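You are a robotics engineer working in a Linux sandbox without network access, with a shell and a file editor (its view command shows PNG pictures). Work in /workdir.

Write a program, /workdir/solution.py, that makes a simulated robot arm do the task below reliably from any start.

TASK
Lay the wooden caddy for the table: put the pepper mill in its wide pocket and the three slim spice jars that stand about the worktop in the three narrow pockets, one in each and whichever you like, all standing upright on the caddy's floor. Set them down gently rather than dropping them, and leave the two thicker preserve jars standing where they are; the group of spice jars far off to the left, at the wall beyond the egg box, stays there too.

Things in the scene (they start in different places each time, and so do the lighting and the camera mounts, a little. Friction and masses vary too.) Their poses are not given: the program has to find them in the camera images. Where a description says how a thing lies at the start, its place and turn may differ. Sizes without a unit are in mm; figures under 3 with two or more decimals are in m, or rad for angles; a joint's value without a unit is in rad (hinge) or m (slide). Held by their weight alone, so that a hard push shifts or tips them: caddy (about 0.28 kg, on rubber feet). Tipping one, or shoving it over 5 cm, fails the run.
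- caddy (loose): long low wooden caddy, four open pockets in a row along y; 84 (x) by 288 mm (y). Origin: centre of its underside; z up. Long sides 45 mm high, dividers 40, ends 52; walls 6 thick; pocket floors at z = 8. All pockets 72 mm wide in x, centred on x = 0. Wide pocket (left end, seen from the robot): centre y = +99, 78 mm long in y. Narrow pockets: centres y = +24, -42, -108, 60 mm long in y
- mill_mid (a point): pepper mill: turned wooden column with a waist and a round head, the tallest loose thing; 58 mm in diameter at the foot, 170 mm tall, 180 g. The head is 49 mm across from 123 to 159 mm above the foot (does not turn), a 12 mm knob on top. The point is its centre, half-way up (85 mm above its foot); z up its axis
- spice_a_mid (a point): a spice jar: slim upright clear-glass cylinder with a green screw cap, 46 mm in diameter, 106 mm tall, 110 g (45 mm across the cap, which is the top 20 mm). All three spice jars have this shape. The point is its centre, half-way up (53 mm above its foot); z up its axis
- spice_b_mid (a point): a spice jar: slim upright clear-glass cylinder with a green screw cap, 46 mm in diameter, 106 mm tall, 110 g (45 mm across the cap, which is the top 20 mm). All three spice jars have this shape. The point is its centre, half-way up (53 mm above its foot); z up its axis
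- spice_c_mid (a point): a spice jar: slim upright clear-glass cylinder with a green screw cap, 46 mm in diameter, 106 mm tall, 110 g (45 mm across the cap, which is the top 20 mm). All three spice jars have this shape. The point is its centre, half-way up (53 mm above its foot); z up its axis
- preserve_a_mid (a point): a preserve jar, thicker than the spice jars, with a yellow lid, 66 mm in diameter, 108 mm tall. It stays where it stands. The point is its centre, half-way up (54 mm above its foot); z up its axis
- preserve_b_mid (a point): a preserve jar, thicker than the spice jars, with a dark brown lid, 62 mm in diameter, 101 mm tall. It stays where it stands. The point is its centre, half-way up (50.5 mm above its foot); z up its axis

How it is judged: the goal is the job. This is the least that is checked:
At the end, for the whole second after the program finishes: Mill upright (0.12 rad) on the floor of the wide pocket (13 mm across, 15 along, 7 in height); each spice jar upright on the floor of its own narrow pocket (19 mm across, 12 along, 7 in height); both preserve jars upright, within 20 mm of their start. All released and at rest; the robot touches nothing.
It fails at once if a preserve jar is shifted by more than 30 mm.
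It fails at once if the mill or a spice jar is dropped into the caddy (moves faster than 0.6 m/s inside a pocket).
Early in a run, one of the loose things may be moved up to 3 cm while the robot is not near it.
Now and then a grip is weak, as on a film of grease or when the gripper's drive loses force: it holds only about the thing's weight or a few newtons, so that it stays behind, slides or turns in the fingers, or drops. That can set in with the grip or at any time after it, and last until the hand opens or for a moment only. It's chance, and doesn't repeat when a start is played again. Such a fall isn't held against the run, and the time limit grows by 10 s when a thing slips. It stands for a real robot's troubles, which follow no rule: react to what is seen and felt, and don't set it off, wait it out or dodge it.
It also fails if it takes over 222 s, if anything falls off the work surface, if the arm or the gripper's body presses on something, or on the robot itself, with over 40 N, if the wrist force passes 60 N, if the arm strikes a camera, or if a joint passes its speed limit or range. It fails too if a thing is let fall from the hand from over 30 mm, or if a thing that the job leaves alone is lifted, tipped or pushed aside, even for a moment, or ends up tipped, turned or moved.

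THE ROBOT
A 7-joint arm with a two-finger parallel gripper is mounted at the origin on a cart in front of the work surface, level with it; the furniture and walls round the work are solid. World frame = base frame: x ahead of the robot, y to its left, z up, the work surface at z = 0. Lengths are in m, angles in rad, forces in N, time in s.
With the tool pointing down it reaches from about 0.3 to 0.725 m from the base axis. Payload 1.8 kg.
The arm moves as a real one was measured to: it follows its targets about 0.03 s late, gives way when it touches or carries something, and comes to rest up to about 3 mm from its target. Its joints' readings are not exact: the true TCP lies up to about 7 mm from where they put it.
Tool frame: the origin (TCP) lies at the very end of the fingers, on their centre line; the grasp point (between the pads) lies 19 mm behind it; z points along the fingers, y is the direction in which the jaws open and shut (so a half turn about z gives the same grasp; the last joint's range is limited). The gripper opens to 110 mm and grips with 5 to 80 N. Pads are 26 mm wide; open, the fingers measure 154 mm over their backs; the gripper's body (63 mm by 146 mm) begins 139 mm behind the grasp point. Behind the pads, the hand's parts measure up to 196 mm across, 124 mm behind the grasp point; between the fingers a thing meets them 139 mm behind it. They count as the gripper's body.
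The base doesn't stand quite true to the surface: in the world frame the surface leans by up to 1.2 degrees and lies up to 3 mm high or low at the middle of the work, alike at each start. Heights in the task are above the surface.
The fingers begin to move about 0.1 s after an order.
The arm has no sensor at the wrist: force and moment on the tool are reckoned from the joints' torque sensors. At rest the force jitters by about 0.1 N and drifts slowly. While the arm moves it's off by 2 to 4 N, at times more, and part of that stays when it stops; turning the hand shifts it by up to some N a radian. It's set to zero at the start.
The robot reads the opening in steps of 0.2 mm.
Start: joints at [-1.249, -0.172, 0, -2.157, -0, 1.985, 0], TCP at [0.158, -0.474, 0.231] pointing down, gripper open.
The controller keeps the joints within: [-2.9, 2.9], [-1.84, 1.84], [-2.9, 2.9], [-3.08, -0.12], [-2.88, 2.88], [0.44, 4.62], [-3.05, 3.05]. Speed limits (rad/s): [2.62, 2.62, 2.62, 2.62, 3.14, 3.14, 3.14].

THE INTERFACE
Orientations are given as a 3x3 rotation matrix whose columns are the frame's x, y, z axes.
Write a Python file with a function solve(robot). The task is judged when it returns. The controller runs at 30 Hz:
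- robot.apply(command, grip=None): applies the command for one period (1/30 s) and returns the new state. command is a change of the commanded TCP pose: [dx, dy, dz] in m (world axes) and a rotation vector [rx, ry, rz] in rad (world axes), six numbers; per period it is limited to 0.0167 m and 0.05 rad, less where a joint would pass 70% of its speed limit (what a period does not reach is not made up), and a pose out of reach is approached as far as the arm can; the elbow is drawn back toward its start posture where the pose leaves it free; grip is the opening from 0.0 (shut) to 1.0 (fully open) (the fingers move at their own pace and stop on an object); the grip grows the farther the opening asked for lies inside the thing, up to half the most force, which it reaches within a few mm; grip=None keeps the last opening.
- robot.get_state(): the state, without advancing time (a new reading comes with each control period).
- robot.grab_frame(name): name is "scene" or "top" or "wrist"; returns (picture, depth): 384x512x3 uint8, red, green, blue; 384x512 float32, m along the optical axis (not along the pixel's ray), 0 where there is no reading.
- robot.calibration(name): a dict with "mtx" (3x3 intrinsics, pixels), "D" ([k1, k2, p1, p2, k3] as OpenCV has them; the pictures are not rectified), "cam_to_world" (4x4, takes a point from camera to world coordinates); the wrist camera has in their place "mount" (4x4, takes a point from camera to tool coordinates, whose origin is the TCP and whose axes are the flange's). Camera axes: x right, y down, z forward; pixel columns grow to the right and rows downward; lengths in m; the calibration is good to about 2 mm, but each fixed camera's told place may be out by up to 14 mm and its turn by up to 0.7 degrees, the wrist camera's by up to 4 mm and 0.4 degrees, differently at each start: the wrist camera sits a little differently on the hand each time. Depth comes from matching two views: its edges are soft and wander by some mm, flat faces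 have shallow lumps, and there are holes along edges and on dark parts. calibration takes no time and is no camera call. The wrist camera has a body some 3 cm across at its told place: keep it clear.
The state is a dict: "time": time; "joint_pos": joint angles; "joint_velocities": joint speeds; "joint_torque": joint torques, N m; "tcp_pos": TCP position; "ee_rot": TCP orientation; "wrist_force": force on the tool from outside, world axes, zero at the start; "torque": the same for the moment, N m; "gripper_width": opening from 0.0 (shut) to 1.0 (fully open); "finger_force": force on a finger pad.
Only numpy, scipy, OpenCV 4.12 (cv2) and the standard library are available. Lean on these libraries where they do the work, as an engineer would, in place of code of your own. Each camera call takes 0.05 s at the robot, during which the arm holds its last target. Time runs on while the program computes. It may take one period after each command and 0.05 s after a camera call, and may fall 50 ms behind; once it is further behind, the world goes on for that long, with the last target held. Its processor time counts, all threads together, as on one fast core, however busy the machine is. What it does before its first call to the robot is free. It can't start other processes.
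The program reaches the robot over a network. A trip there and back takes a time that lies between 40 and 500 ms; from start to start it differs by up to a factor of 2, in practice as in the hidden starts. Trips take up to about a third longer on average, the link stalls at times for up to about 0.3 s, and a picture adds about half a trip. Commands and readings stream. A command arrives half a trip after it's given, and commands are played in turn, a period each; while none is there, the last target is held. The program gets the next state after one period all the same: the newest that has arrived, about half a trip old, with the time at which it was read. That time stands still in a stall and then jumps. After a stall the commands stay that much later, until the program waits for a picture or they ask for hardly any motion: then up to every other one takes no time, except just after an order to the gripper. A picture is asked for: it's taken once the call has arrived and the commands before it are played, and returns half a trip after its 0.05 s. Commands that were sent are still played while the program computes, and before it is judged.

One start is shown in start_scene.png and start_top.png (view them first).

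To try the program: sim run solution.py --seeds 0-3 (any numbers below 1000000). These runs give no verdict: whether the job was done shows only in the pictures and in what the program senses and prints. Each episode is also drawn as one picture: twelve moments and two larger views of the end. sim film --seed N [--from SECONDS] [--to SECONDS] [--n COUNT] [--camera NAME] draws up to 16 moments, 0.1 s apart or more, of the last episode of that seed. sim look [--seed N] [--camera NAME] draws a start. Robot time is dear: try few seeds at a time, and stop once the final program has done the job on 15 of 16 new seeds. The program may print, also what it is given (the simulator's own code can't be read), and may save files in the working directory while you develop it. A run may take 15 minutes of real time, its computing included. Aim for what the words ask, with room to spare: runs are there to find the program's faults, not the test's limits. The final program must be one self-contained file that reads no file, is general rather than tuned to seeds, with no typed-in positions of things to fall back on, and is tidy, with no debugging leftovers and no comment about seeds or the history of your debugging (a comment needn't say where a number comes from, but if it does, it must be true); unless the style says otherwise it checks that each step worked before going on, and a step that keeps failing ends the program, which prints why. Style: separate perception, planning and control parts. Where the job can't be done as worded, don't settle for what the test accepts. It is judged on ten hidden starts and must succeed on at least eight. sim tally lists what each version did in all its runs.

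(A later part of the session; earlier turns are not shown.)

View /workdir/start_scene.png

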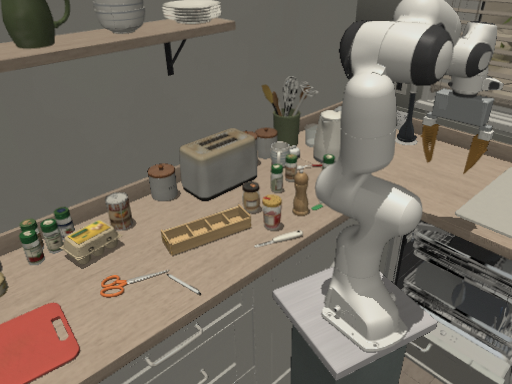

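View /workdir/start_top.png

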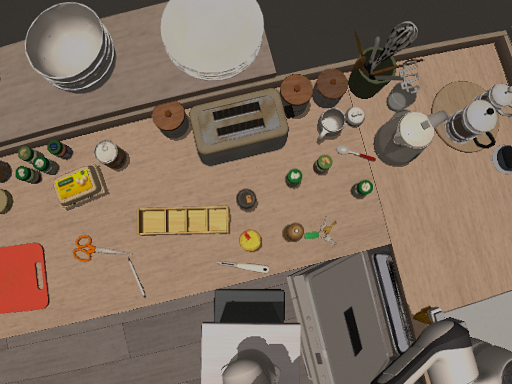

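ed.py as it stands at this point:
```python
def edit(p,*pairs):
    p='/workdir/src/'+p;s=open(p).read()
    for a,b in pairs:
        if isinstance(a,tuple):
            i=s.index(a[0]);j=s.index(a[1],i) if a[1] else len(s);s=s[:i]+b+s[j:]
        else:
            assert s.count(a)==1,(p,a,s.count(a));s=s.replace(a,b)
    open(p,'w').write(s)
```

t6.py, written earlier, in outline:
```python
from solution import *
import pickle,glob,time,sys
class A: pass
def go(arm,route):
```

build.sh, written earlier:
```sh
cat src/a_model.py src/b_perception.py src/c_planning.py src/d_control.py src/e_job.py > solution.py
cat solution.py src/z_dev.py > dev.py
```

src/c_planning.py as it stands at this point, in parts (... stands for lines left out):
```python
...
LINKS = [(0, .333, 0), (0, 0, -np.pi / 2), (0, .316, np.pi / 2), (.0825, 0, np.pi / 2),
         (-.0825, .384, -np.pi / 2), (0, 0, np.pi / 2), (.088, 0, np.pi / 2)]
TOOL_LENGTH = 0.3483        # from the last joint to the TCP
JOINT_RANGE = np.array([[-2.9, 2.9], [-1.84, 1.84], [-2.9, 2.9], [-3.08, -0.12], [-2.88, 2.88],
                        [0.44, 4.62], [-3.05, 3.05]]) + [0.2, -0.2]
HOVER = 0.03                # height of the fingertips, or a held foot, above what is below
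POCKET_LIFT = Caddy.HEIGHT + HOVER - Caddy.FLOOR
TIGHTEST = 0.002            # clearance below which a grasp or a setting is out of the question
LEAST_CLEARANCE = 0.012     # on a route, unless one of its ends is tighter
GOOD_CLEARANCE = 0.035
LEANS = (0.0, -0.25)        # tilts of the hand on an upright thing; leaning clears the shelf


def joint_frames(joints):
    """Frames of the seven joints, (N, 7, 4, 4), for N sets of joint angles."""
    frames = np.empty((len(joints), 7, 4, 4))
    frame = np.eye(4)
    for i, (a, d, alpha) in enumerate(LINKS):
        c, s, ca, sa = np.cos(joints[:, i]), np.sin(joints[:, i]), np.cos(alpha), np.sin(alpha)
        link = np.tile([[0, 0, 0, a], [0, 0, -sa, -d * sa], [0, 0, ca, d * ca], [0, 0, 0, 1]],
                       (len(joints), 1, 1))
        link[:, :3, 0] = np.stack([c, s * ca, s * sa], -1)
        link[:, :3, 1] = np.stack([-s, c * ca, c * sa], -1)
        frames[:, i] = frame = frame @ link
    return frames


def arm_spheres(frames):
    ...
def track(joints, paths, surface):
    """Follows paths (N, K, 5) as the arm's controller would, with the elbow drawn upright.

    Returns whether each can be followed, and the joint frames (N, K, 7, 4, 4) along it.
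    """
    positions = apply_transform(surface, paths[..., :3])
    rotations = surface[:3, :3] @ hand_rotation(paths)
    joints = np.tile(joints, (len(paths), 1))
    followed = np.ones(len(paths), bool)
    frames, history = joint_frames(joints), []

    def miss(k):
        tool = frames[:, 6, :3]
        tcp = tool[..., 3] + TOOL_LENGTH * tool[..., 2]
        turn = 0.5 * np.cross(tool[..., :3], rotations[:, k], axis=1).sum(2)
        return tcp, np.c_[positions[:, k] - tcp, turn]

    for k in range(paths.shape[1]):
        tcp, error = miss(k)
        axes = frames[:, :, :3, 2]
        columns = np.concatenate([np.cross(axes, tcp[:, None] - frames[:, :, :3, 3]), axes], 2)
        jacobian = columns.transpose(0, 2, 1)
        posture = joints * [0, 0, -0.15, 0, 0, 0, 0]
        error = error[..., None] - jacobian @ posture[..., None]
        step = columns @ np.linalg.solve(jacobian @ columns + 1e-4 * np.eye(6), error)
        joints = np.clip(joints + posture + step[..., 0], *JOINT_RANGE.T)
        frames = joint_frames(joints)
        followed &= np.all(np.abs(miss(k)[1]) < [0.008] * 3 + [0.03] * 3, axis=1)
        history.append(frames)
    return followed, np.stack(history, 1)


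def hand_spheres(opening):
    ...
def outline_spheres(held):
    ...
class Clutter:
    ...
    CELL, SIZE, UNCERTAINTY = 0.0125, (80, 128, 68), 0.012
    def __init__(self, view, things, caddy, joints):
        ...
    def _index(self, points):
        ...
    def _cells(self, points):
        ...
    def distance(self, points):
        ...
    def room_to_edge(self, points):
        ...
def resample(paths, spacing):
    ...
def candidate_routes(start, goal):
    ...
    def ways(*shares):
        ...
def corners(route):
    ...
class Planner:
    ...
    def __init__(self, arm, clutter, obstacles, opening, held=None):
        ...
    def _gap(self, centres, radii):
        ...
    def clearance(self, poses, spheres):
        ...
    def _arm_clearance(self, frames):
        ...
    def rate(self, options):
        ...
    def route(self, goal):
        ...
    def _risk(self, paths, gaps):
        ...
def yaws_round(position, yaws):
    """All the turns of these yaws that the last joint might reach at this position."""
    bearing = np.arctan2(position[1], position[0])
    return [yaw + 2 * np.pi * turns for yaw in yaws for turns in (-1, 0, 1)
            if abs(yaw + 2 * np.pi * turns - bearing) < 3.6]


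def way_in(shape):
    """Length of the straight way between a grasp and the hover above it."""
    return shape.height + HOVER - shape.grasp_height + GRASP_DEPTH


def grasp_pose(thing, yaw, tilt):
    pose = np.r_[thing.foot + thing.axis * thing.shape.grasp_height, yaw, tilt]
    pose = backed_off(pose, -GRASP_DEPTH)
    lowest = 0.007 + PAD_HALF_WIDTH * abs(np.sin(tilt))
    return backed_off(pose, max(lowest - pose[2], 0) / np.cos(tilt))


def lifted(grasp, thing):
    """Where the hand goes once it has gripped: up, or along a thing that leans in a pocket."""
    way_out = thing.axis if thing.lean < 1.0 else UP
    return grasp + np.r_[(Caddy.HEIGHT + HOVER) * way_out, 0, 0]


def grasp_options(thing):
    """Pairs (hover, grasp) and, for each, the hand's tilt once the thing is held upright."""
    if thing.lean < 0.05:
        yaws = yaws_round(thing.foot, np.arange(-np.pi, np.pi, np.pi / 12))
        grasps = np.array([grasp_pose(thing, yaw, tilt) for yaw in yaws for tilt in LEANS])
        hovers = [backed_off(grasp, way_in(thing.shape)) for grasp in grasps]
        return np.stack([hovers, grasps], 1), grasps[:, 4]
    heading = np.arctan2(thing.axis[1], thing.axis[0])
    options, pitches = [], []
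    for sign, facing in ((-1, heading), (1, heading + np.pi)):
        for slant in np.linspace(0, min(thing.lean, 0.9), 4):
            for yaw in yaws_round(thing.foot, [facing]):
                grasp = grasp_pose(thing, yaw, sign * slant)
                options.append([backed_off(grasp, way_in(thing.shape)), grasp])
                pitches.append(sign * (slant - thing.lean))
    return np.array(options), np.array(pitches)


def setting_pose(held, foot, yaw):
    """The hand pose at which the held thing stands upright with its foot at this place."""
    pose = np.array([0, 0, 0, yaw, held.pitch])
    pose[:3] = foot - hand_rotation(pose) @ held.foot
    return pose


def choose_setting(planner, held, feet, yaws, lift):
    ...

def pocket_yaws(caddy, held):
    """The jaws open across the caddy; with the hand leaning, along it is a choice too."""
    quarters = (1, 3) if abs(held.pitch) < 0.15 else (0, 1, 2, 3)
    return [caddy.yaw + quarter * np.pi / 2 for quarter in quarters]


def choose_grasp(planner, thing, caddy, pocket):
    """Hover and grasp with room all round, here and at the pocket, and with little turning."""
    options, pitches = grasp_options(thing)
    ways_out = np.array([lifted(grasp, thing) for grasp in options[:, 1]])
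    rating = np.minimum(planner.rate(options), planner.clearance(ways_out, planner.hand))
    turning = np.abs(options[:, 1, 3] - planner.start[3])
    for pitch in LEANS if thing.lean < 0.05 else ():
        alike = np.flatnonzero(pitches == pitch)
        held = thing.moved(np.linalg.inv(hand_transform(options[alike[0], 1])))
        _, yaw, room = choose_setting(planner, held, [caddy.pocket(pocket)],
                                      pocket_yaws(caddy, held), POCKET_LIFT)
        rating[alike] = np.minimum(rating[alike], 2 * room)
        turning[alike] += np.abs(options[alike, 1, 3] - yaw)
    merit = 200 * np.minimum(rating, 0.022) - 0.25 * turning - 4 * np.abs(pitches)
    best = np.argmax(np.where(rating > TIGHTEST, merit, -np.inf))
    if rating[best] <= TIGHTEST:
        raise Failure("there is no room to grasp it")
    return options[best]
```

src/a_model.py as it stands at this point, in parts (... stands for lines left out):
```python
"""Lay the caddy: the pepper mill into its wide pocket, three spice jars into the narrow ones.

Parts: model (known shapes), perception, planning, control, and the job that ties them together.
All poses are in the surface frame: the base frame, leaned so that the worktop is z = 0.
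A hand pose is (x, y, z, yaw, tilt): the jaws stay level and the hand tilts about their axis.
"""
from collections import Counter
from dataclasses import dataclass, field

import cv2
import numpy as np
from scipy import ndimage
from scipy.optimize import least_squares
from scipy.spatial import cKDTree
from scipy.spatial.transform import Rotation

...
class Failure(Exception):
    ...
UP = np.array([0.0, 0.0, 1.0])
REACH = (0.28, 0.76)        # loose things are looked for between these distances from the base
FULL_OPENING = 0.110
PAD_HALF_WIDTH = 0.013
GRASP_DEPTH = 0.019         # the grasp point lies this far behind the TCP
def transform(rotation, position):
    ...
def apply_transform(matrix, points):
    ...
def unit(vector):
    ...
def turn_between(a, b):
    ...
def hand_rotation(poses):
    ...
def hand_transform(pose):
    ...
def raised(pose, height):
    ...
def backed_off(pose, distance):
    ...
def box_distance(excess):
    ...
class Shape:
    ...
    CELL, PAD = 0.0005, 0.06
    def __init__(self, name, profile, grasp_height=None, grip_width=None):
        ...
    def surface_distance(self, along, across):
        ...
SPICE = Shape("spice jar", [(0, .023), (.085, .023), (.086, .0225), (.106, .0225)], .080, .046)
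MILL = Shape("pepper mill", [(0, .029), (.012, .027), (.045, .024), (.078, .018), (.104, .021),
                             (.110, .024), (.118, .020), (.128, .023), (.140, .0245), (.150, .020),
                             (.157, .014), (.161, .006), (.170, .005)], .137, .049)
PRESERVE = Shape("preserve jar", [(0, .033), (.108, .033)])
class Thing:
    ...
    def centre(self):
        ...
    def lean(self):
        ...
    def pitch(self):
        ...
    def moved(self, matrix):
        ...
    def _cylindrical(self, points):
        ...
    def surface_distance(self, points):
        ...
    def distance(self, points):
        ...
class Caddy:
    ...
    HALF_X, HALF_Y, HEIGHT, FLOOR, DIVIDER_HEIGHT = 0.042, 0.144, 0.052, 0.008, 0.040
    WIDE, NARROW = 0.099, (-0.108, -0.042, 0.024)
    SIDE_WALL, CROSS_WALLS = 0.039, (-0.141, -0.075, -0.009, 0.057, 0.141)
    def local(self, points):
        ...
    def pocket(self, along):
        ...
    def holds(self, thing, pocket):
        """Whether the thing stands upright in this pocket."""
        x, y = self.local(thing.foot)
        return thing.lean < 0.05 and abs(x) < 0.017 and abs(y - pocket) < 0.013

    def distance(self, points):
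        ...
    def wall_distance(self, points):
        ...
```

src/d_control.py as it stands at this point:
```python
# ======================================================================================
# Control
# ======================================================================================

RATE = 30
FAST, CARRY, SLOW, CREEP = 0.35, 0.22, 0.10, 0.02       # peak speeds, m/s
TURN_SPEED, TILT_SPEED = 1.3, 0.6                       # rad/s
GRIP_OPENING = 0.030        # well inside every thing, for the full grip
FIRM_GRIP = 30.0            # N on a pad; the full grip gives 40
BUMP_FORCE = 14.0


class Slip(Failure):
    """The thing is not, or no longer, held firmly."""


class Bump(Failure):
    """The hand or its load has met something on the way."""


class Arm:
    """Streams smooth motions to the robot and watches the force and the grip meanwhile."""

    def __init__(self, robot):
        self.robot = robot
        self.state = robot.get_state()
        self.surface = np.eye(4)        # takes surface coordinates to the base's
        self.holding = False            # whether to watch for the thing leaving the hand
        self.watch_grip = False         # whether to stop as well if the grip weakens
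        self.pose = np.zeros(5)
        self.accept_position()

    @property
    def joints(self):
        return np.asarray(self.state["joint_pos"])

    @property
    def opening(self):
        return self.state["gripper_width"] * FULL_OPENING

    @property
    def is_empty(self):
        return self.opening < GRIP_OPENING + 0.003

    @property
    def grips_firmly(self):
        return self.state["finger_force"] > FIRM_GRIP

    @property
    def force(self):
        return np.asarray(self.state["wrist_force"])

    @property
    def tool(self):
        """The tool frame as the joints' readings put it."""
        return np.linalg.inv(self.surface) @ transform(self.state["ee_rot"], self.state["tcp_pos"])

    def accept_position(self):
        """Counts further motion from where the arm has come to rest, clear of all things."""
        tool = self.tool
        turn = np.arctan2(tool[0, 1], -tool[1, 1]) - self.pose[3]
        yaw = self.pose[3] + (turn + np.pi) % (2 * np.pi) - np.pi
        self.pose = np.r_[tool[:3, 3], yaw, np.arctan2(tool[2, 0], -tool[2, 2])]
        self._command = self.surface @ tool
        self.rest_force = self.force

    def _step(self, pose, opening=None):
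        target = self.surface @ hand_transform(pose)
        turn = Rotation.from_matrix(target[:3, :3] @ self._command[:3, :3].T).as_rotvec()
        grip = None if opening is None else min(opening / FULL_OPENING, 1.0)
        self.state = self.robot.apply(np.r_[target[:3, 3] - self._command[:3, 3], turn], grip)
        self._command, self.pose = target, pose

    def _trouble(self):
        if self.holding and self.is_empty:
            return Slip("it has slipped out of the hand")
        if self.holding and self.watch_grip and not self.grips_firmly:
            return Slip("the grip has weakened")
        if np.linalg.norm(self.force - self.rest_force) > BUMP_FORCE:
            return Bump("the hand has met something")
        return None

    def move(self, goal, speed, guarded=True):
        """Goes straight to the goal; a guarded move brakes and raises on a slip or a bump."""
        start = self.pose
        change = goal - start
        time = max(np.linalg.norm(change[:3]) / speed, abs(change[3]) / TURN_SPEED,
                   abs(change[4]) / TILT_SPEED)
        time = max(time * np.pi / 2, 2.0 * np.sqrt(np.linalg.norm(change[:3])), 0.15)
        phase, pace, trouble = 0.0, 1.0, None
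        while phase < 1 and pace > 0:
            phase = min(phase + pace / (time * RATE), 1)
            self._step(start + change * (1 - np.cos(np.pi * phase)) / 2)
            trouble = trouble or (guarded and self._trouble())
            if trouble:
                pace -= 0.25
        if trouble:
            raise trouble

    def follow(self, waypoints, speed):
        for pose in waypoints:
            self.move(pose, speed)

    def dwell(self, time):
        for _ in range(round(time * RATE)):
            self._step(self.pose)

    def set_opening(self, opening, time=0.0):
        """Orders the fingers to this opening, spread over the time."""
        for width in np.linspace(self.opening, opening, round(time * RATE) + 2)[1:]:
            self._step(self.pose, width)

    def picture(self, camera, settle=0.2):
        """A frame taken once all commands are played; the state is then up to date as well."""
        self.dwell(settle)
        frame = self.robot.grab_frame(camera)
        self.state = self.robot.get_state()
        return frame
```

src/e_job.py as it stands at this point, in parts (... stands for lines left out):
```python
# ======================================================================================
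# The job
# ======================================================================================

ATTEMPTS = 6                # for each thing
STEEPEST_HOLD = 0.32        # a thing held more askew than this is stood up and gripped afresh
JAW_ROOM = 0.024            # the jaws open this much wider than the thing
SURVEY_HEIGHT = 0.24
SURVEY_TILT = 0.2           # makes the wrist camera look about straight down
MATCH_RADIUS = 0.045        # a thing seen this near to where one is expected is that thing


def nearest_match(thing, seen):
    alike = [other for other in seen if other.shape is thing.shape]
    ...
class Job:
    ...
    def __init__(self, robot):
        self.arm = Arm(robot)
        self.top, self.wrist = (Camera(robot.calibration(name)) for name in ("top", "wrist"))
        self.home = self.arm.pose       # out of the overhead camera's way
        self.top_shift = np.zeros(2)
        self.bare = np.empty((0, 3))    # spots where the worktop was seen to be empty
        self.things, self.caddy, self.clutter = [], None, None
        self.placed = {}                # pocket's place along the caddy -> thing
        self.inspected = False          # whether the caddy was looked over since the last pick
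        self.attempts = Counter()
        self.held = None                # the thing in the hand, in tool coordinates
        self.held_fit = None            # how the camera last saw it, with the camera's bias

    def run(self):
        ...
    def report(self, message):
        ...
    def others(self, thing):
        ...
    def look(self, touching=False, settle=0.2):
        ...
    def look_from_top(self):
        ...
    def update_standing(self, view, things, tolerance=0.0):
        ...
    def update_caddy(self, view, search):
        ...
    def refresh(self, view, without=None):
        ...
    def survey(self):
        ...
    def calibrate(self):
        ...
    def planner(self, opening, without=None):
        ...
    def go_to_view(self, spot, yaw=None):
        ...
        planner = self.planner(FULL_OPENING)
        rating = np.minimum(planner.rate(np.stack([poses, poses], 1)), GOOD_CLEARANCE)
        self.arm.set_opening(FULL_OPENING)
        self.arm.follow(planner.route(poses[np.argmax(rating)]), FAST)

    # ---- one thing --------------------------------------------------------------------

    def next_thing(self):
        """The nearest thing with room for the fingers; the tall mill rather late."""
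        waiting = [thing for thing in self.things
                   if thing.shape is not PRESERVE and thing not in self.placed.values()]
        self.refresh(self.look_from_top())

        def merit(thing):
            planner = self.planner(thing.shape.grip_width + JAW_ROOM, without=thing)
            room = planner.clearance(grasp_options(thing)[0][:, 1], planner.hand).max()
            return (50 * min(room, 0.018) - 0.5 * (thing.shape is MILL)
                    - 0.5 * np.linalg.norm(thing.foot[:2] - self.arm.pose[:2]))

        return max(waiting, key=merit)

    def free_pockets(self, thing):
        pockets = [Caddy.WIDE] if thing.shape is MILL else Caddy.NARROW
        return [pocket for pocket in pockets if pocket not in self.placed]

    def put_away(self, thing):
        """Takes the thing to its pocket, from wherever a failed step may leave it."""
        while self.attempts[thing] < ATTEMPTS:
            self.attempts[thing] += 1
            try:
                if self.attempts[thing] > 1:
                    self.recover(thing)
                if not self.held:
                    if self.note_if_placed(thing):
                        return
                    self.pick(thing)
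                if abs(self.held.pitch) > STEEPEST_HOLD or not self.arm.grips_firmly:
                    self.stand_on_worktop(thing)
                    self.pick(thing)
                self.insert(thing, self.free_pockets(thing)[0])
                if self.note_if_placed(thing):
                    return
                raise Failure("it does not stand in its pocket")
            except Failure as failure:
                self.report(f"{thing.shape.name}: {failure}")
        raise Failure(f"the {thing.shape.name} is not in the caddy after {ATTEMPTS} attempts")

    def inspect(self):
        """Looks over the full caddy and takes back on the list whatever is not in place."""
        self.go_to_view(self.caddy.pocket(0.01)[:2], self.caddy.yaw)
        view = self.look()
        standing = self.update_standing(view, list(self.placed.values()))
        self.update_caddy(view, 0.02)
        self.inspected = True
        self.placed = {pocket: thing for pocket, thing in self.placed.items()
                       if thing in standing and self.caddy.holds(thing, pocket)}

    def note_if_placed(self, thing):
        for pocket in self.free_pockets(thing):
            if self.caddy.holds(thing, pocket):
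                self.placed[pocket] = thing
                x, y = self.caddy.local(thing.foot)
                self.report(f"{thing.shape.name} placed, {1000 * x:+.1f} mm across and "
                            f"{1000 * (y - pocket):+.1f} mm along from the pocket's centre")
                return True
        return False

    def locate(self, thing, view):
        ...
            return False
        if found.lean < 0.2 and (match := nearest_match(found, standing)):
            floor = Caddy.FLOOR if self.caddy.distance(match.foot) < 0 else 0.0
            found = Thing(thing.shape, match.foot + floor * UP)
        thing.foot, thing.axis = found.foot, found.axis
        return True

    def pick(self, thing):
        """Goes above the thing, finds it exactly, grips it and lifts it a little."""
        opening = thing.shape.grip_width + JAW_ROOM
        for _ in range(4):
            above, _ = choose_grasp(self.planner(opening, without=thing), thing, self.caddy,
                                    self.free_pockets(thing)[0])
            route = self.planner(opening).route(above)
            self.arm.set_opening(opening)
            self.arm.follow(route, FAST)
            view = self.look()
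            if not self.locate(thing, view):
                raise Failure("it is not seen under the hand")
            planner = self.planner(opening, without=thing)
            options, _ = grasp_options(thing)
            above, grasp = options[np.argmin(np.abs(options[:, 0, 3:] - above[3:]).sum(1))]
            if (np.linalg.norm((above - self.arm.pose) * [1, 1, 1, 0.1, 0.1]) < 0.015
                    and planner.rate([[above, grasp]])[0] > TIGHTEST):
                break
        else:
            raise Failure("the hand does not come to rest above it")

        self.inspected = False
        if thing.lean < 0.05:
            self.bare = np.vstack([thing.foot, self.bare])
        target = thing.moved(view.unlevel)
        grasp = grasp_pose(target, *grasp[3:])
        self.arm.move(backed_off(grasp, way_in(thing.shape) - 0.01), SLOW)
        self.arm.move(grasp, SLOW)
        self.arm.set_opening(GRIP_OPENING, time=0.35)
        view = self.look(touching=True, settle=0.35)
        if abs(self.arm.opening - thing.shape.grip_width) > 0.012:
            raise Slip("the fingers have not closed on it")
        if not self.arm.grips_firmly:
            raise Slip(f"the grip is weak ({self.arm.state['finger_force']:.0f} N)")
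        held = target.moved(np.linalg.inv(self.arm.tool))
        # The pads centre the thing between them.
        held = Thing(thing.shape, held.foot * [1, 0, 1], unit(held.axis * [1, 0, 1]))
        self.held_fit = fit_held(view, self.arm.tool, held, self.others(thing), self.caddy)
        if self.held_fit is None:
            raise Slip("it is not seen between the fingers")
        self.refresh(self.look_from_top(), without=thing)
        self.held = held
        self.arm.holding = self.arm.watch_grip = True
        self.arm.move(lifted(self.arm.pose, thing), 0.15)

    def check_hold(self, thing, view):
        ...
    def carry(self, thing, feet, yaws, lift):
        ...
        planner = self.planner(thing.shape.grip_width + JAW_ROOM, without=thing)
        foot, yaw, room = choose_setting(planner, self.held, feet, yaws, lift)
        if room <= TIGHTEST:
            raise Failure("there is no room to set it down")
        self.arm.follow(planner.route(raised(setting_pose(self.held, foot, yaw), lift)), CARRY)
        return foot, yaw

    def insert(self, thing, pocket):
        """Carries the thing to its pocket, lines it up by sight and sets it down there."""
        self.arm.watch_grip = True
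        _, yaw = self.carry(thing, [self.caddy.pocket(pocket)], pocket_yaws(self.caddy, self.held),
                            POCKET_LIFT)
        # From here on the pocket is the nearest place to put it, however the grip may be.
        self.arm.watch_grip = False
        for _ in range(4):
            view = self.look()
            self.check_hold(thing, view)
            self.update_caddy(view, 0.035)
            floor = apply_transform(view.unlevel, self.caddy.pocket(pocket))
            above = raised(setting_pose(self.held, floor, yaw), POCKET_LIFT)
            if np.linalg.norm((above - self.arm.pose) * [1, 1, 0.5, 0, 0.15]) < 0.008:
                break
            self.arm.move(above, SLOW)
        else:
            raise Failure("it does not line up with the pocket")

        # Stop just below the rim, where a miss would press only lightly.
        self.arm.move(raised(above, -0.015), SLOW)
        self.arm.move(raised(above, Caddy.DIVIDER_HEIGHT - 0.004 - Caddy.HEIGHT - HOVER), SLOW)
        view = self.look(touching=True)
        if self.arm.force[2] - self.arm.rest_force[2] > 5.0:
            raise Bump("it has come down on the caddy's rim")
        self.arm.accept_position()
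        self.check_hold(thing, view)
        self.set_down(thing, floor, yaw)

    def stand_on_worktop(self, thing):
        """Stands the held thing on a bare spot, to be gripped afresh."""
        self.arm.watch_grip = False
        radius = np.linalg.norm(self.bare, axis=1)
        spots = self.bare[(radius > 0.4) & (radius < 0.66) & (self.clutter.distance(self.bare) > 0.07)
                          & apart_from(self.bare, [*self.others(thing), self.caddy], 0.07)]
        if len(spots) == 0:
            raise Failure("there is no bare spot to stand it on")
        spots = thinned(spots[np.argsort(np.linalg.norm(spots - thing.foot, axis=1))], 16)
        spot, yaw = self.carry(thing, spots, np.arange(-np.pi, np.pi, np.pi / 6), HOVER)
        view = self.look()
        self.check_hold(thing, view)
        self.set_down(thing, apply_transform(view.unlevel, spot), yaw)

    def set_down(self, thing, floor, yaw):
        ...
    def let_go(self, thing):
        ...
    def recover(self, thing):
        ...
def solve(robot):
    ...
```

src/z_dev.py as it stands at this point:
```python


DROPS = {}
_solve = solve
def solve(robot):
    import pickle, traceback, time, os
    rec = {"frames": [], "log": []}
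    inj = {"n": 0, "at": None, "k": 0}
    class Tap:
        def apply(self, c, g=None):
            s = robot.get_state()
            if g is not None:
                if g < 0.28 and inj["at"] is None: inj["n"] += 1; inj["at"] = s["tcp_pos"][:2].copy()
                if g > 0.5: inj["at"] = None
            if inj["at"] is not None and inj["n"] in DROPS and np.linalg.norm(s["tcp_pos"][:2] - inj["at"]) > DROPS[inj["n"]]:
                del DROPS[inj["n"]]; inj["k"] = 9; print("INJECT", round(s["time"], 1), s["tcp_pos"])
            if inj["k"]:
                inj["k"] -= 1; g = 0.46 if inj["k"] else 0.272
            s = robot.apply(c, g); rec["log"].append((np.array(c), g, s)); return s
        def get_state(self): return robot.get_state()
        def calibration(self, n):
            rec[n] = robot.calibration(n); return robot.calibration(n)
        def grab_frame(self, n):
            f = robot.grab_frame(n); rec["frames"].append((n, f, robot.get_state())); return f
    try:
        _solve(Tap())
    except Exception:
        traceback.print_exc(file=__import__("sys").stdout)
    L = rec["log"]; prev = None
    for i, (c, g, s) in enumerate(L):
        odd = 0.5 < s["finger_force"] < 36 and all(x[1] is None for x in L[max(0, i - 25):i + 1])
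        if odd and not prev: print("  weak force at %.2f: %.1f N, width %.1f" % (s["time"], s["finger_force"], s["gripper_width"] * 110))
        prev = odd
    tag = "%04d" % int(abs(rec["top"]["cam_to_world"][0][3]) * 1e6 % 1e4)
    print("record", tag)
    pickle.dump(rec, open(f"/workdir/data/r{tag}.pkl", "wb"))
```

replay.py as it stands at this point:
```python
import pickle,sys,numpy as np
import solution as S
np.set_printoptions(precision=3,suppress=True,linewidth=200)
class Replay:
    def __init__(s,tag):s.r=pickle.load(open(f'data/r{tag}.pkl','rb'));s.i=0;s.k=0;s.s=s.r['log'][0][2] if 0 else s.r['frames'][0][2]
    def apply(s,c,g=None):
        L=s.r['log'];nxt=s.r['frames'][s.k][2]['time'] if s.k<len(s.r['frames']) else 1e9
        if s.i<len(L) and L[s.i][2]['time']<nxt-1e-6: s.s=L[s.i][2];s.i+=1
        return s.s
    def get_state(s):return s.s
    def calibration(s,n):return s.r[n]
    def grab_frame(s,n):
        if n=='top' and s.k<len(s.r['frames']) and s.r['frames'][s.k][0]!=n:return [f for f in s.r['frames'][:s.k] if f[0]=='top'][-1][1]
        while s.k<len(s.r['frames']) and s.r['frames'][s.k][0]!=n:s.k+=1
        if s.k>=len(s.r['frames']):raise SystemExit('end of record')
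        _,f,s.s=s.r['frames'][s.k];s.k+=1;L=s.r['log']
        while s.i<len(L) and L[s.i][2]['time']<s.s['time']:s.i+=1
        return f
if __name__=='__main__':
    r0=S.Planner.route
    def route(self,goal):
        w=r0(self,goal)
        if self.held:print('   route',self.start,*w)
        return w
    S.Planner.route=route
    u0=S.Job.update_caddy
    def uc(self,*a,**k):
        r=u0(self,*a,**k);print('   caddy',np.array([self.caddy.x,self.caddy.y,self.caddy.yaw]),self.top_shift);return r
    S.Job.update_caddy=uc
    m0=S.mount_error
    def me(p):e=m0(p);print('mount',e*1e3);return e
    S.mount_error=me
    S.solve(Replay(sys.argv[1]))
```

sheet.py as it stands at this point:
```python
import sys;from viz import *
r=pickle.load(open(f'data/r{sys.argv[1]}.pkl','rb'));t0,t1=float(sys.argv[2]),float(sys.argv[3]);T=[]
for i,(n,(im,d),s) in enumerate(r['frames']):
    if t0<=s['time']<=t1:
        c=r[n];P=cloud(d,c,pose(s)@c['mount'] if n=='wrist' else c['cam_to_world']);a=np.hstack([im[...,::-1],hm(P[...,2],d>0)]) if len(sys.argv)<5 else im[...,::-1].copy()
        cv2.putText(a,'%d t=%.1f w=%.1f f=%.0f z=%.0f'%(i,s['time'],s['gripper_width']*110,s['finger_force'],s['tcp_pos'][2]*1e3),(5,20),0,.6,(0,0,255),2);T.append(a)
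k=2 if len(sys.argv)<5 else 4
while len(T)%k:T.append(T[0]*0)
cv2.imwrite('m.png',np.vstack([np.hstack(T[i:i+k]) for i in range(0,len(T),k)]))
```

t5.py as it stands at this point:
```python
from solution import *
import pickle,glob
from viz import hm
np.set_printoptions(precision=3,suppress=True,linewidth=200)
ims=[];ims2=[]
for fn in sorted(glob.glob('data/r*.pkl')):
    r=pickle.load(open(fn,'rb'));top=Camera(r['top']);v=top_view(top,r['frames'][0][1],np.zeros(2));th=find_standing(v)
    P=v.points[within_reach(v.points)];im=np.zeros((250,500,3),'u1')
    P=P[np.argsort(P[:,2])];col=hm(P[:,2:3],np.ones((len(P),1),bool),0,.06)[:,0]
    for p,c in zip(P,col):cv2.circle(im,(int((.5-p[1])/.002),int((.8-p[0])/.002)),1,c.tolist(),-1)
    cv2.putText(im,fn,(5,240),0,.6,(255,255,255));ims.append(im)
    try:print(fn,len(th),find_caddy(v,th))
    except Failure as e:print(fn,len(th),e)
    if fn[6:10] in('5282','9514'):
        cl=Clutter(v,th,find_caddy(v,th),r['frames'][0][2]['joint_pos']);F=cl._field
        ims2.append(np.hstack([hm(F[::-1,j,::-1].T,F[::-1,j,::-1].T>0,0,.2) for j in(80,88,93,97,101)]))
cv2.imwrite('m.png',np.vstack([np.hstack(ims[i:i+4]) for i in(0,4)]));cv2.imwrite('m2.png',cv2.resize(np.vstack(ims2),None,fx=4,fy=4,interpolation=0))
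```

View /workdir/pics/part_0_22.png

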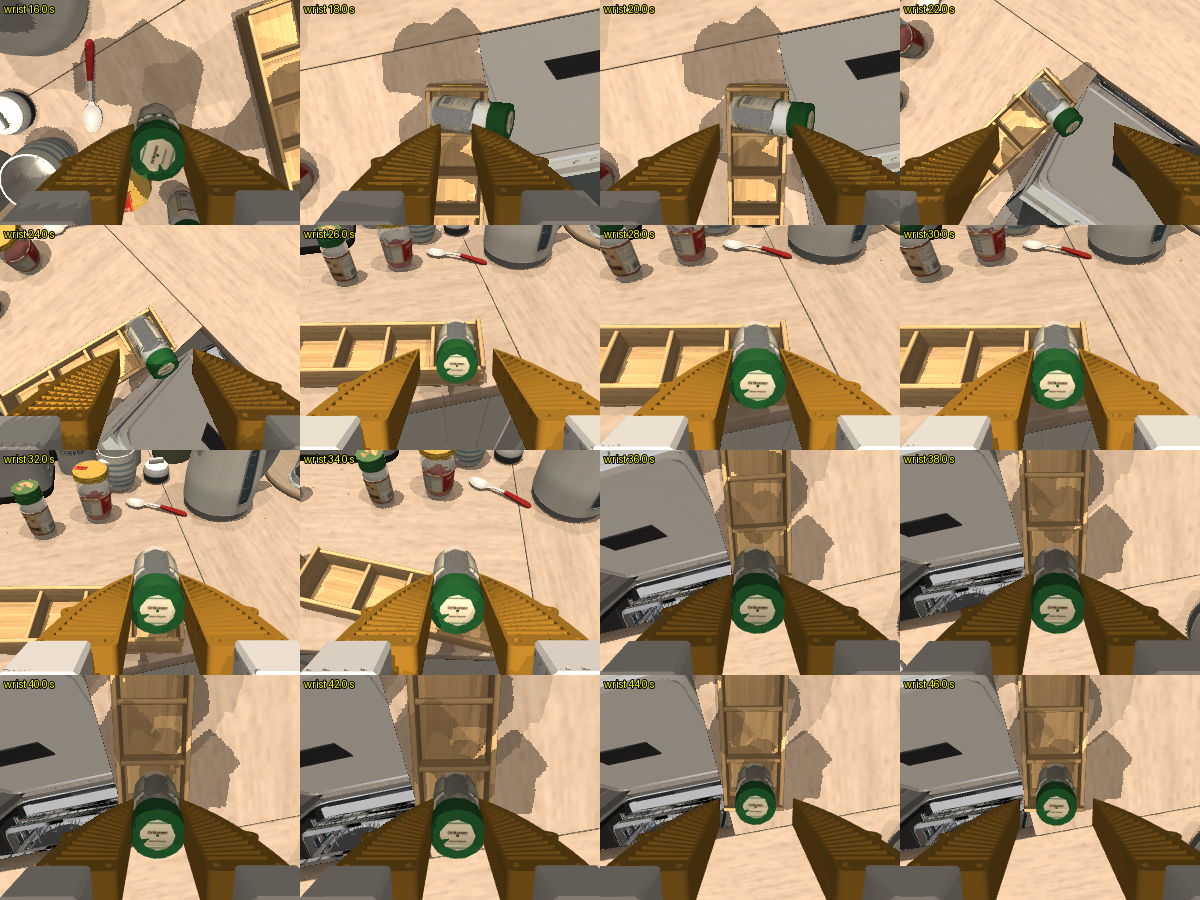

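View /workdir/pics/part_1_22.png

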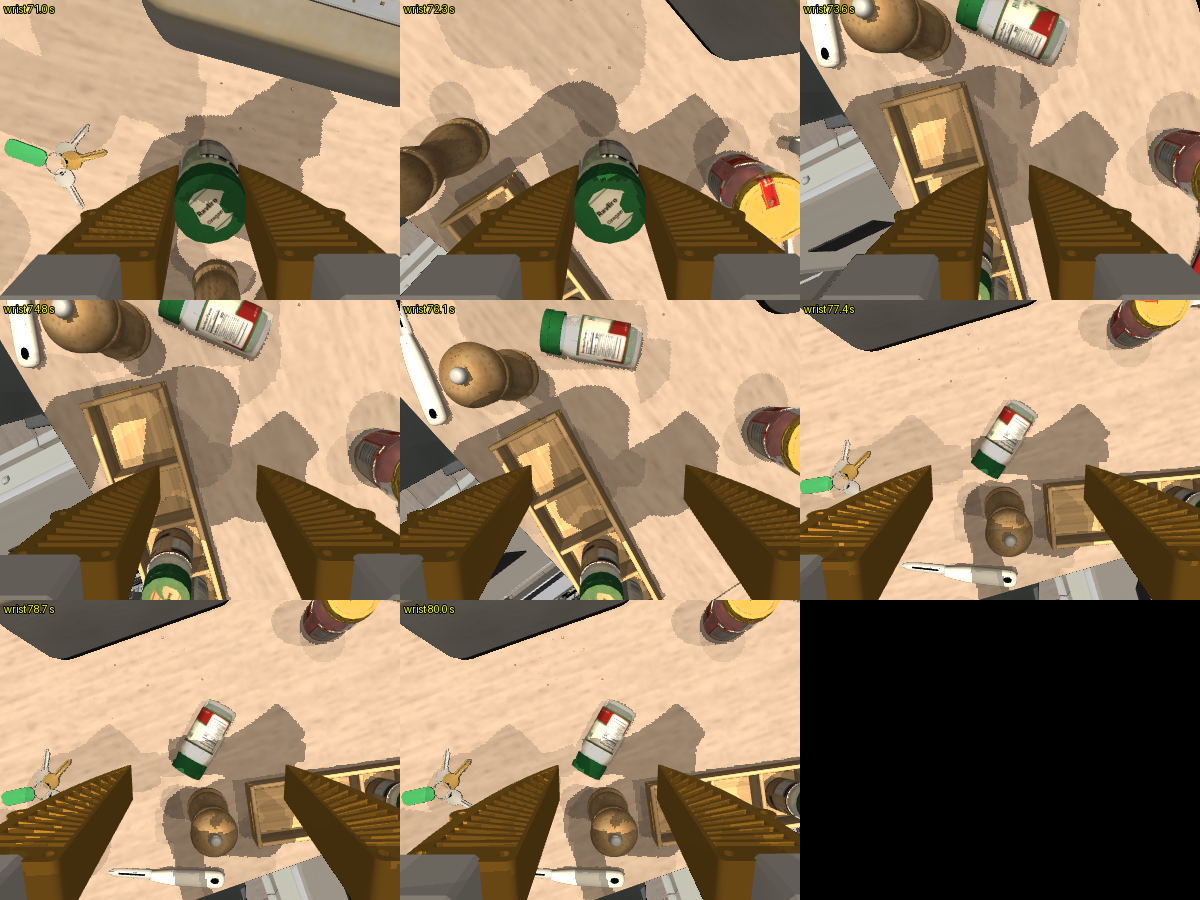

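```bash
cd /workdir; python3 - <<'E'
from ed import edit
edit('c_planning.py',
("    for k in range(paths.shape[1]):\n","    # The first pose is taken three times, as the joints' readings may lag behind it.\n    for count, k in enumerate([0, 0, *range(paths.shape[1])]):\n"),
("""        followed &= np.all(np.abs(miss(k)[1]) < [0.008] * 3 + [0.03] * 3, axis=1)
        history.append(frames)
""","""        if count >= 2:
            followed &= np.all(np.abs(miss(k)[1]) < [0.008] * 3 + [0.03] * 3, axis=1)
            history.append(frames)
"""),
(("def grasp_pose(","def lifted"),'''def jaw_opening(thing):
    """How wide the jaws open round the thing: narrowly for one that has fallen."""
    return thing.shape.grip_width + (0.024 if thing.stands else 0.016)


def grasp_pose(thing, yaw, tilt, height, depth):
    """The fingertips this deep past the thing's axis at this height on it, clear of the worktop."""
    pose = backed_off(np.r_[thing.foot + thing.axis * height, yaw, tilt], -depth)
    lowest = 0.007 + PAD_HALF_WIDTH * abs(np.sin(tilt))
    return backed_off(pose, max(lowest - pose[2], 0) / np.cos(tilt))


'''),
(("def grasp_options","def setting_pose"),'''def grasp_options(thing):
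    """Pairs (hover, grasp), (N, 2, 5), and the drawback of each next to the usual grasp."""
    usual, grasps, drawbacks = thing.shape.grasp_height, [], []
    if thing.stands:
        for yaw, tilt in product(yaws_round(thing.foot, np.arange(-np.pi, np.pi, np.pi / 12)), LEANS):
            grasps.append(grasp_pose(thing, yaw, tilt, usual, GRASP_DEPTH))
            drawbacks.append(4 * abs(tilt))
    else:
        # The hand slants toward the thing's top, which halves the tilt needed to stand it up.
        heading = np.arctan2(thing.axis[1], thing.axis[0])
        for (sign, facing), slant, shift, depth in product(
                ((-1, heading), (1, heading + np.pi)), np.linspace(0, min(thing.lean, 0.9), 4),
                (0, 0.012, -0.015) if thing.shape is SPICE else (0,), (GRASP_DEPTH, 0.009)):
            for yaw in yaws_round(thing.foot, [facing]):
                grasps.append(grasp_pose(thing, yaw, sign * slant, usual + shift, depth))
                drawbacks.append(3 * (thing.lean - slant) + 40 * (abs(shift) + GRASP_DEPTH - depth))
    hovers = [backed_off(grasp, way_in(thing.shape)) for grasp in grasps]
    return np.stack([hovers, grasps], 1), np.array(drawbacks)


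'''),
(("def choose_grasp",None),'''def choose_grasp(planner, thing, destinations):
    """Hover and grasp with room all round, also where it is set down, and with little turning.

    destinations gives the places, yaws and lift for setting down a thing held in a certain way.
    """
    options, drawbacks = grasp_options(thing)
    hovers, grasps = options[:, 0], options[:, 1]
    ways_out = np.array([lifted(grasp, thing) for grasp in grasps])
    rating = np.minimum(planner.rate(options), planner.clearance(ways_out, planner.hand))
    costs = drawbacks + 0.25 * np.abs(grasps[:, 3] - planner.start[3])
    costs -= pose_gap(hovers, planner.start) < LINED_UP
    bounds = 200 * np.minimum(rating, 0.022) - costs
    settings, best, best_merit = {}, None, -np.inf
    for index in np.argsort(-bounds):
        if rating[index] <= TIGHTEST or bounds[index] <= best_merit:
            continue
        held = thing.moved(np.linalg.inv(hand_transform(grasps[index])))
        key = tuple(np.round(held.foot, 4))
        if key not in settings:
            settings[key] = choose_setting(planner, held, *destinations(held))
        _, yaw, room = settings[key]
        merit = (200 * min(rating[index], 2 * room, 0.022) - costs[index]
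                 - 0.25 * abs(grasps[index, 3] - yaw))
        if room > TIGHTEST and merit > best_merit:
            best, best_merit = options[index], merit
    if best is None:
        raise Blocked("there is no room to grasp it")
    return best


'''),
("def way_in(",'''def pose_gap(poses, other):
    """How far the hand must move, with turns counted as the way that a point on it goes."""
    return np.linalg.norm((poses - other) * [1, 1, 1, 0.1, 0.1], axis=-1)


def way_in('''),
("TIGHTEST = 0.002 ","LINED_UP = 0.015            # a hand this near to its hover can go straight in\nTIGHTEST = 0.002 "),
("def joint_frames",'''class Blocked(Failure):
    """The hand cannot get at a thing while the others are where they are."""


def joint_frames'''),
("    way_out = thing.axis if thing.lean < 1.0 else UP","    way_out = thing.axis if thing.lean < 0.8 else unit(thing.axis * (thing.lean < 1.4) + UP)"),
)
edit('a_model.py',
("from dataclasses import dataclass, field\n","from dataclasses import dataclass, field\nfrom itertools import product\n"),
("    @property\n    def pitch","    @property\n    def stands(self):\n        return self.lean < 0.05\n\n    @property\n    def pitch"),
("return thing.lean < 0.05 and","return thing.stands and"))
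edit('d_control.py',
("TURN_SPEED, TILT_SPEED = 1.3, 0.6 ","TURN_SPEED, TILT_SPEED = 1.2, 0.6 "),
("""        time = max(np.linalg.norm(change[:3]) / speed, abs(change[3]) / TURN_SPEED,
                   abs(change[4]) / TILT_SPEED)
""","""        # A tilted hand swings the wrist round as it turns.
        swing = 1 + 2 * max(abs(start[4]), abs(goal[4]))
        time = np.linalg.norm(change / [speed, speed, speed, TURN_SPEED / swing, TILT_SPEED])
"""))
s=open('src/e_job.py').read().replace("thing.lean < 0.05","thing.stands").replace("thing.shape.grip_width + JAW_ROOM","jaw_opening(thing)");open('src/e_job.py','w').write(s)
edit('e_job.py',
("JAW_ROOM = 0.024            # the jaws open this much wider than the thing\n",""),
("        self.attempts = Counter()\n","        self.attempts = Counter()\n        self.put_off = set()            # things that were blocked at their last turn\n"),
(("    def next_thing","    def free_pockets"),'''    def waiting(self):
        return [thing for thing in self.things
                if thing.shape is not PRESERVE and thing not in self.placed.values()]

    def next_thing(self):
        """The nearest thing with room for the fingers; the tall mill rather late."""
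        self.refresh(self.look_from_top())

        def merit(thing):
            planner = self.planner(jaw_opening(thing), without=thing)
            room = planner.clearance(grasp_options(thing)[0][:, 1], planner.hand).max()
            return (50 * min(room, 0.018) - 0.5 * (thing.shape is MILL) - 5 * (thing in self.put_off)
                    - 0.5 * np.linalg.norm(thing.foot[:2] - self.arm.pose[:2]))

        return max(self.waiting(), key=merit)

'''),
("""                self.report(f"{thing.shape.name}: {failure}")
""","""                self.report(f"{thing.shape.name}: {failure}")
                if isinstance(failure, Blocked) and set(self.waiting()) - self.put_off - {thing}:
                    self.put_off.add(thing)
                    return
"""),
("                self.placed[pocket] = thing\n","                self.placed[pocket] = thing\n                self.put_off.clear()\n"),
("""                if abs(self.held.pitch) > STEEPEST_HOLD or not self.arm.grips_firmly:
""","""                if abs(self.held.pitch) > STEEPEST_HOLD or not self.arm.grips_firmly:
"""),
(("    def pick(self","        self.arm.set_opening(GRIP_OPENING"),'''    def worktop_places(self, thing):
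        """Bare spots with room round them, nearest first, with the yaws and the lift for them."""
        radius = np.linalg.norm(self.bare, axis=1)
        spots = self.bare[(radius > 0.38) & (radius < 0.68) & (self.clutter.distance(self.bare) > 0.06)
                          & apart_from(self.bare, [*self.others(thing), self.caddy], 0.06)]
        if len(spots) == 0:
            raise Failure("there is no bare spot to stand it on")
        spots = thinned(spots[np.argsort(np.linalg.norm(spots - thing.foot, axis=1))], 16)
        return spots, np.arange(-np.pi, np.pi, np.pi / 6), HOVER

    def pocket_places(self, thing, held):
        """The thing's pocket, with the yaws and the lift for it."""
        floor = self.caddy.pocket(self.free_pockets(thing)[0])
        return [floor], pocket_yaws(self.caddy, held), POCKET_LIFT

    def line_up(self, thing):
        """Brings the open hand above the thing; returns the last view and the grasp to take."""
        def destinations(held):
            if abs(held.pitch) > STEEPEST_HOLD:
                return self.worktop_places(thing)
            return self.pocket_places(thing, held)

        view = None
        for _ in range(5):
            opening = jaw_opening(thing)
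            hover, grasp = choose_grasp(self.planner(opening, without=thing), thing, destinations)
            if view and pose_gap(hover, self.arm.pose) < LINED_UP:
                return view, grasp
            route = self.planner(opening).route(hover)
            self.arm.set_opening(opening)
            self.arm.follow(route, FAST)
            view = self.look()
            if not self.locate(thing, view):
                raise Failure("it is not seen under the hand")
        raise Failure("the hand does not come to rest above it")

    def pick(self, thing):
        """Grips the thing, checks the grip, and lifts it above the caddy's rim."""
        view, grasp = self.line_up(thing)
        self.inspected = False
        if thing.stands:
            self.bare = np.vstack([thing.foot, self.bare])
        target = thing.moved(view.unlevel)
        grasp[:3] = apply_transform(view.unlevel, grasp[:3])
        self.arm.move(backed_off(grasp, way_in(thing.shape) - 0.01), SLOW)
        self.arm.move(grasp, SLOW)
'''),
("""        _, yaw = self.carry(thing, [self.caddy.pocket(pocket)], pocket_yaws(self.caddy, self.held),
                            POCKET_LIFT)
""","""        pocket = self.free_pockets(thing)[0]
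        _, yaw = self.carry(thing, *self.pocket_places(thing, self.held))
"""),
("def insert(self, thing, pocket):","def insert(self, thing):"),
("self.insert(thing, self.free_pockets(thing)[0])","self.insert(thing)"),
(("        radius = np.linalg.norm(self.bare, axis=1)\n        spots = self.bare[(radius > 0.4)","        view = self.look()\n        self.check_hold(thing, view)\n        self.set_down"),"        spot, yaw = self.carry(thing, *self.worktop_places(thing))\n"),
)
edit('z_dev.py',('''    pickle.dump(rec, open(f"/workdir/data/r{tag}.pkl", "wb"))''','''    frames = rec["frames"]; rec["frames"] = frames[:40]
    pickle.dump(rec, open(f"/workdir/data/r{tag}.pkl", "wb"))
    for k in (1, 2, 3): pickle.dump(frames[40 * k:40 * k + 40], open(f"/workdir/data/x{tag}_{k}.pkl", "wb"))'''))
open('viz.py','a').write('''
def load(tag):
    import os
    r=pickle.load(open(f'data/r{tag}.pkl','rb'))
    for k in (1,2,3):
        if os.path.exists(f'data/x{tag}_{k}.pkl'): r['frames']+=pickle.load(open(f'data/x{tag}_{k}.pkl','rb'))
    return r
''')
s=open('replay.py').read().replace("pickle.load(open(f'data/r{tag}.pkl','rb'))","__import__('viz').load(tag)");open('replay.py','w').write(s)
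s=open('sheet.py').read().replace("pickle.load(open(f'data/r{sys.argv[1]}.pkl','rb'))","load(sys.argv[1])");open('sheet.py','w').write(s)
E
sh build.sh
cat > t8.py <<'E'
"""Planning only: random falls."""
from t6 import *
from collections import Counter
rng=np.random.default_rng(int(sys.argv[1]));C=Counter()
for fn in sorted(glob.glob('data/r*.pkl')):
    th0,cad,cl,arm0=setup(fn);go(arm0,[np.array([.42,0,.26,0,0.])])
    for trial in range(6):
        shape=MILL if trial==5 else SPICE
        th=[t for t in th0 if t.shape is PRESERVE]+[Thing(SPICE,cad.pocket(p)) for p in Caddy.NARROW[:2]]+[Thing(MILL,cad.pocket(Caddy.WIDE)) if shape is SPICE else Thing(SPICE,cad.pocket(.024))]
        while 1:
            c=np.array([rng.uniform(.38,.66),rng.uniform(-.38,.38),shape.radius]);a=rng.uniform(0,6.28);ax=np.array([np.cos(a),np.sin(a),0]);x=Thing(shape,c-ax*shape.height/2,ax)
            P=x.foot+np.linspace(0,shape.height,6)[:,None]*ax
            if np.hypot(*c[:2])<.68 and apart_from(P,th+[cad],shape.radius).all() and cl.distance(P).min()>.015 and cl.room_to_edge(P).min()>.02:break
        j=Job.__new__(Job);j.things=th+[x];j.caddy=cad;j.clutter=cl;j.placed={}
        g=np.array([[u,v,0] for u in np.arange(.4,.7,.03) for v in c[1]+np.arange(-.21,.22,.03)]);j.bare=g[(cl.room_to_edge(g)>.045)&(x.distance(g)>.045)]
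        arm=A();arm.__dict__.update(arm0.__dict__);t=time.process_time();op=jaw_opening(x);ot=th+[cad]
        try:
            ab,g=choose_grasp(Planner(arm,cl,ot,op),x,lambda h:j.worktop_places(x))
            go(arm,Planner(arm,cl,ot+[x],op).route(ab));go(arm,[g,lifted(g,x)]);held=x.moved(np.linalg.inv(hand_transform(g)))
            pl=Planner(arm,cl,ot,op,held);f,yaw,room=choose_setting(pl,held,*j.worktop_places(x))
            if room<=TIGHTEST:raise Failure('no setting')
            p=setting_pose(held,f,yaw);rt=pl.route(raised(p,HOVER));go(arm,rt);go(arm,[p,backed_off(p,way_in(x.shape))]);x.foot=f;x.axis=UP
            ab,g2=choose_grasp(Planner(arm,cl,ot,op),x,lambda h:j.pocket_places(x,h));go(arm,Planner(arm,cl,ot+[x],op).route(ab))
            res='ok';info='tilt %.2f pitch %.2f'%(g[4],held.pitch)
        except (Failure,AssertionError) as e:res=str(e)[:16];info='gap %.0f clutter %.0f'%(1e3*(min(o.distance(P).min() for o in ot)-shape.radius),1e3*(cl.distance(P).min()-shape.radius))
        C[res]+=1;print(fn[6:10],shape.name[:5],c,'cap rel %.1f'%((a-np.arctan2(c[1],c[0])+np.pi)%(2*np.pi)-np.pi),res,info,'cpu %.1f'%(time.process_time()-t))
print(C)
E
OMP_NUM_THREADS=1 python3 t8.py 0
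```

```text
0185 spice [0.38 0.24 0.02] cap rel -1.1 there is no room gap 303 clutter 188 cpu 0.4
0185 spice [0.55 0.17 0.02] cap rel 3.1 there is no room gap 235 clutter 16 cpu 0.3
0185 spice [0.43 0.28 0.02] cap rel 2.8 there is no room gap 364 clutter 169 cpu 0.3
0185 spice [ 0.46 -0.06  0.02] cap rel 0.3 there is no room gap 32 clutter 140 cpu 0.0
0185 spice [0.41 0.13 0.02] cap rel -2.5 there is no room gap 196 clutter 168 cpu 0.3
0185 peppe [0.52 0.3  0.03] cap rel -0.9 ok tilt 0.30 pitch -1.27 cpu 0.4
0845 spice [0.48 0.05 0.02] cap rel 1.9 there is no room gap 12 clutter 130 cpu 0.5
0845 spice [ 0.63 -0.21  0.02] cap rel -2.1 there is no room gap 48 clutter 47 cpu 1.0
0845 spice [0.4  0.25 0.02] cap rel -1.9 there is no room gap 127 clutter 203 cpu 0.5
0845 spice [0.45 0.29 0.02] cap rel -0.2 there is no room gap 194 clutter 158 cpu 0.7
0845 spice [ 0.6  -0.2   0.02] cap rel 0.7 there is no room gap 15 clutter 65 cpu 0.5
0845 peppe [0.44 0.34 0.03] cap rel 1.6 ok tilt 0.60 pitch -0.97 cpu 0.4
0989 spice [ 0.65 -0.03  0.02] cap rel -1.5 there is no room gap 109 clutter 12 cpu 0.0
0989 spice [0.52 0.02 0.02] cap rel -1.4 there is no room gap 8 clutter 123 cpu 0.9
0989 spice [0.42 0.36 0.02] cap rel -1.4 there is no room gap 21 clutter 160 cpu 0.9
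0989 spice [ 0.61 -0.02  0.02] cap rel 1.5 there is no room gap 80 clutter 35 cpu 0.0
0989 spice [ 0.53 -0.04  0.02] cap rel -0.4 there is no room gap 13 clutter 97 cpu 0.4
0989 peppe [0.39 0.18 0.03] cap rel -2.8 ok tilt 0.00 pitch -1.57 cpu 0.3
2056 spice [0.39 0.17 0.02] cap rel -0.3 there is no room gap 141 clutter 175 cpu 0.3
2056 spice [0.4  0.26 0.02] cap rel -0.2 there is no room gap 231 clutter 197 cpu 0.3
2056 spice [0.46 0.07 0.02] cap rel -2.9 there is no room gap 27 clutter 105 cpu 0.4
2056 spice [0.5  0.24 0.02] cap rel -2.8 cannot follow gap 157 clutter 131 cpu 0.3
2056 spice [0.55 0.26 0.02] cap rel 0.5 there is no room gap 154 clutter 103 cpu 0.5
2056 peppe [0.49 0.31 0.03] cap rel -0.3 ok tilt -0.30 pitch 1.27 cpu 0.4
4053 spice [ 0.38 -0.1   0.02] cap rel 0.8 there is no room gap 42 clutter 77 cpu 0.4
4053 spice [ 0.56 -0.17  0.02] cap rel -1.6 there is no room gap 2 clutter 100 cpu 0.5
4053 spice [ 0.4  -0.09  0.02] cap rel 2.9 there is no room gap 18 clutter 34 cpu 0.8
4053 spice [ 0.47 -0.17  0.02] cap rel -0.5 cannot follow gap 19 clutter 130 cpu 0.5
4053 spice [0.63 0.01 0.02] cap rel 2.1 there is no room gap 44 clutter 8 cpu 0.5
4053 peppe [0.63 0.24 0.03] cap rel -2.5 cannot follow gap 60 clutter 28 cpu 0.4
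4904 spice [ 0.62 -0.19  0.02] cap rel 1.2 there is no room gap 4 clutter 42 cpu 0.5
4904 spice [ 0.54 -0.23  0.02] cap rel -2.6 cannot follow gap 4 clutter 121 cpu 0.6
4904 spice [ 0.53 -0.31  0.02] cap rel 0.4 there is no room gap 33 clutter 126 cpu 0.5
4904 spice [ 0.54 -0.38  0.02] cap rel -0.8 there is no room gap 73 clutter 95 cpu 0.9
4904 spice [0.43 0.13 0.02] cap rel 0.9 there is no room gap 1 clutter 178 cpu 0.0
4904 peppe [0.54 0.08 0.03] cap rel -0.4 ok tilt -0.00 pitch 1.57 cpu 0.7
5282 spice [ 0.4  -0.    0.02] cap rel -1.6 there is no room gap 11 clutter 229 cpu 0.1
5282 spice [0.59 0.32 0.02] cap rel 0.3 there is no room gap 212 clutter 32 cpu 0.6
5282 spice [ 0.57 -0.14  0.02] cap rel -1.6 there is no room gap 33 clutter 86 cpu 0.0
5282 spice [0.41 0.06 0.02] cap rel 1.1 there is no room gap 40 clutter 204 cpu 0.5
5282 spice [0.43 0.35 0.02] cap rel -1.9 there is no room gap 267 clutter 132 cpu 0.6
5282 peppe [0.51 0.24 0.03] cap rel -2.9 cannot follow gap 164 clutter 103 cpu 0.4
8166 spice [ 0.61 -0.09  0.02] cap rel 2.2 cannot follow gap 49 clutter 43 cpu 0.3
8166 spice [ 0.62 -0.06  0.02] cap rel -0.0 there is no room gap 62 clutter -4 cpu 0.0
8166 spice [ 0.64 -0.02  0.02] cap rel -0.8 there is no room gap 77 clutter -6 cpu 0.0
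8166 spice [ 0.54 -0.31  0.02] cap rel 3.0 cannot follow gap 48 clutter 99 cpu 0.4
8166 spice [0.58 0.05 0.02] cap rel -1.2 there is no room gap 17 clutter 37 cpu 0.0
8166 peppe [ 0.48 -0.25  0.03] cap rel 2.9 cannot follow gap 37 clutter 146 cpu 0.3
9514 spice [ 0.59 -0.05  0.02] cap rel -2.5 cannot follow gap 10 clutter 25 cpu 0.4
9514 spice [0.42 0.17 0.02] cap rel 1.4 there is no room gap 39 clutter 117 cpu 0.5
9514 spice [0.43 0.28 0.02] cap rel 3.0 there is no room gap 16 clutter 166 cpu 0.5
9514 spice [ 0.57 -0.13  0.02] cap rel 1.3 there is no room gap 51 clutter 76 cpu 0.4
9514 spice [ 0.57 -0.1   0.02] cap rel 2.3 there is no room gap 28 clutter 105 cpu 0.5
9514 peppe [ 0.54 -0.37  0.03] cap rel -1.2 cannot follow gap 66 clutter 119 cpu 0.2
Counter({'there is no room': 39, 'cannot follow': 10, 'ok': 5})
```

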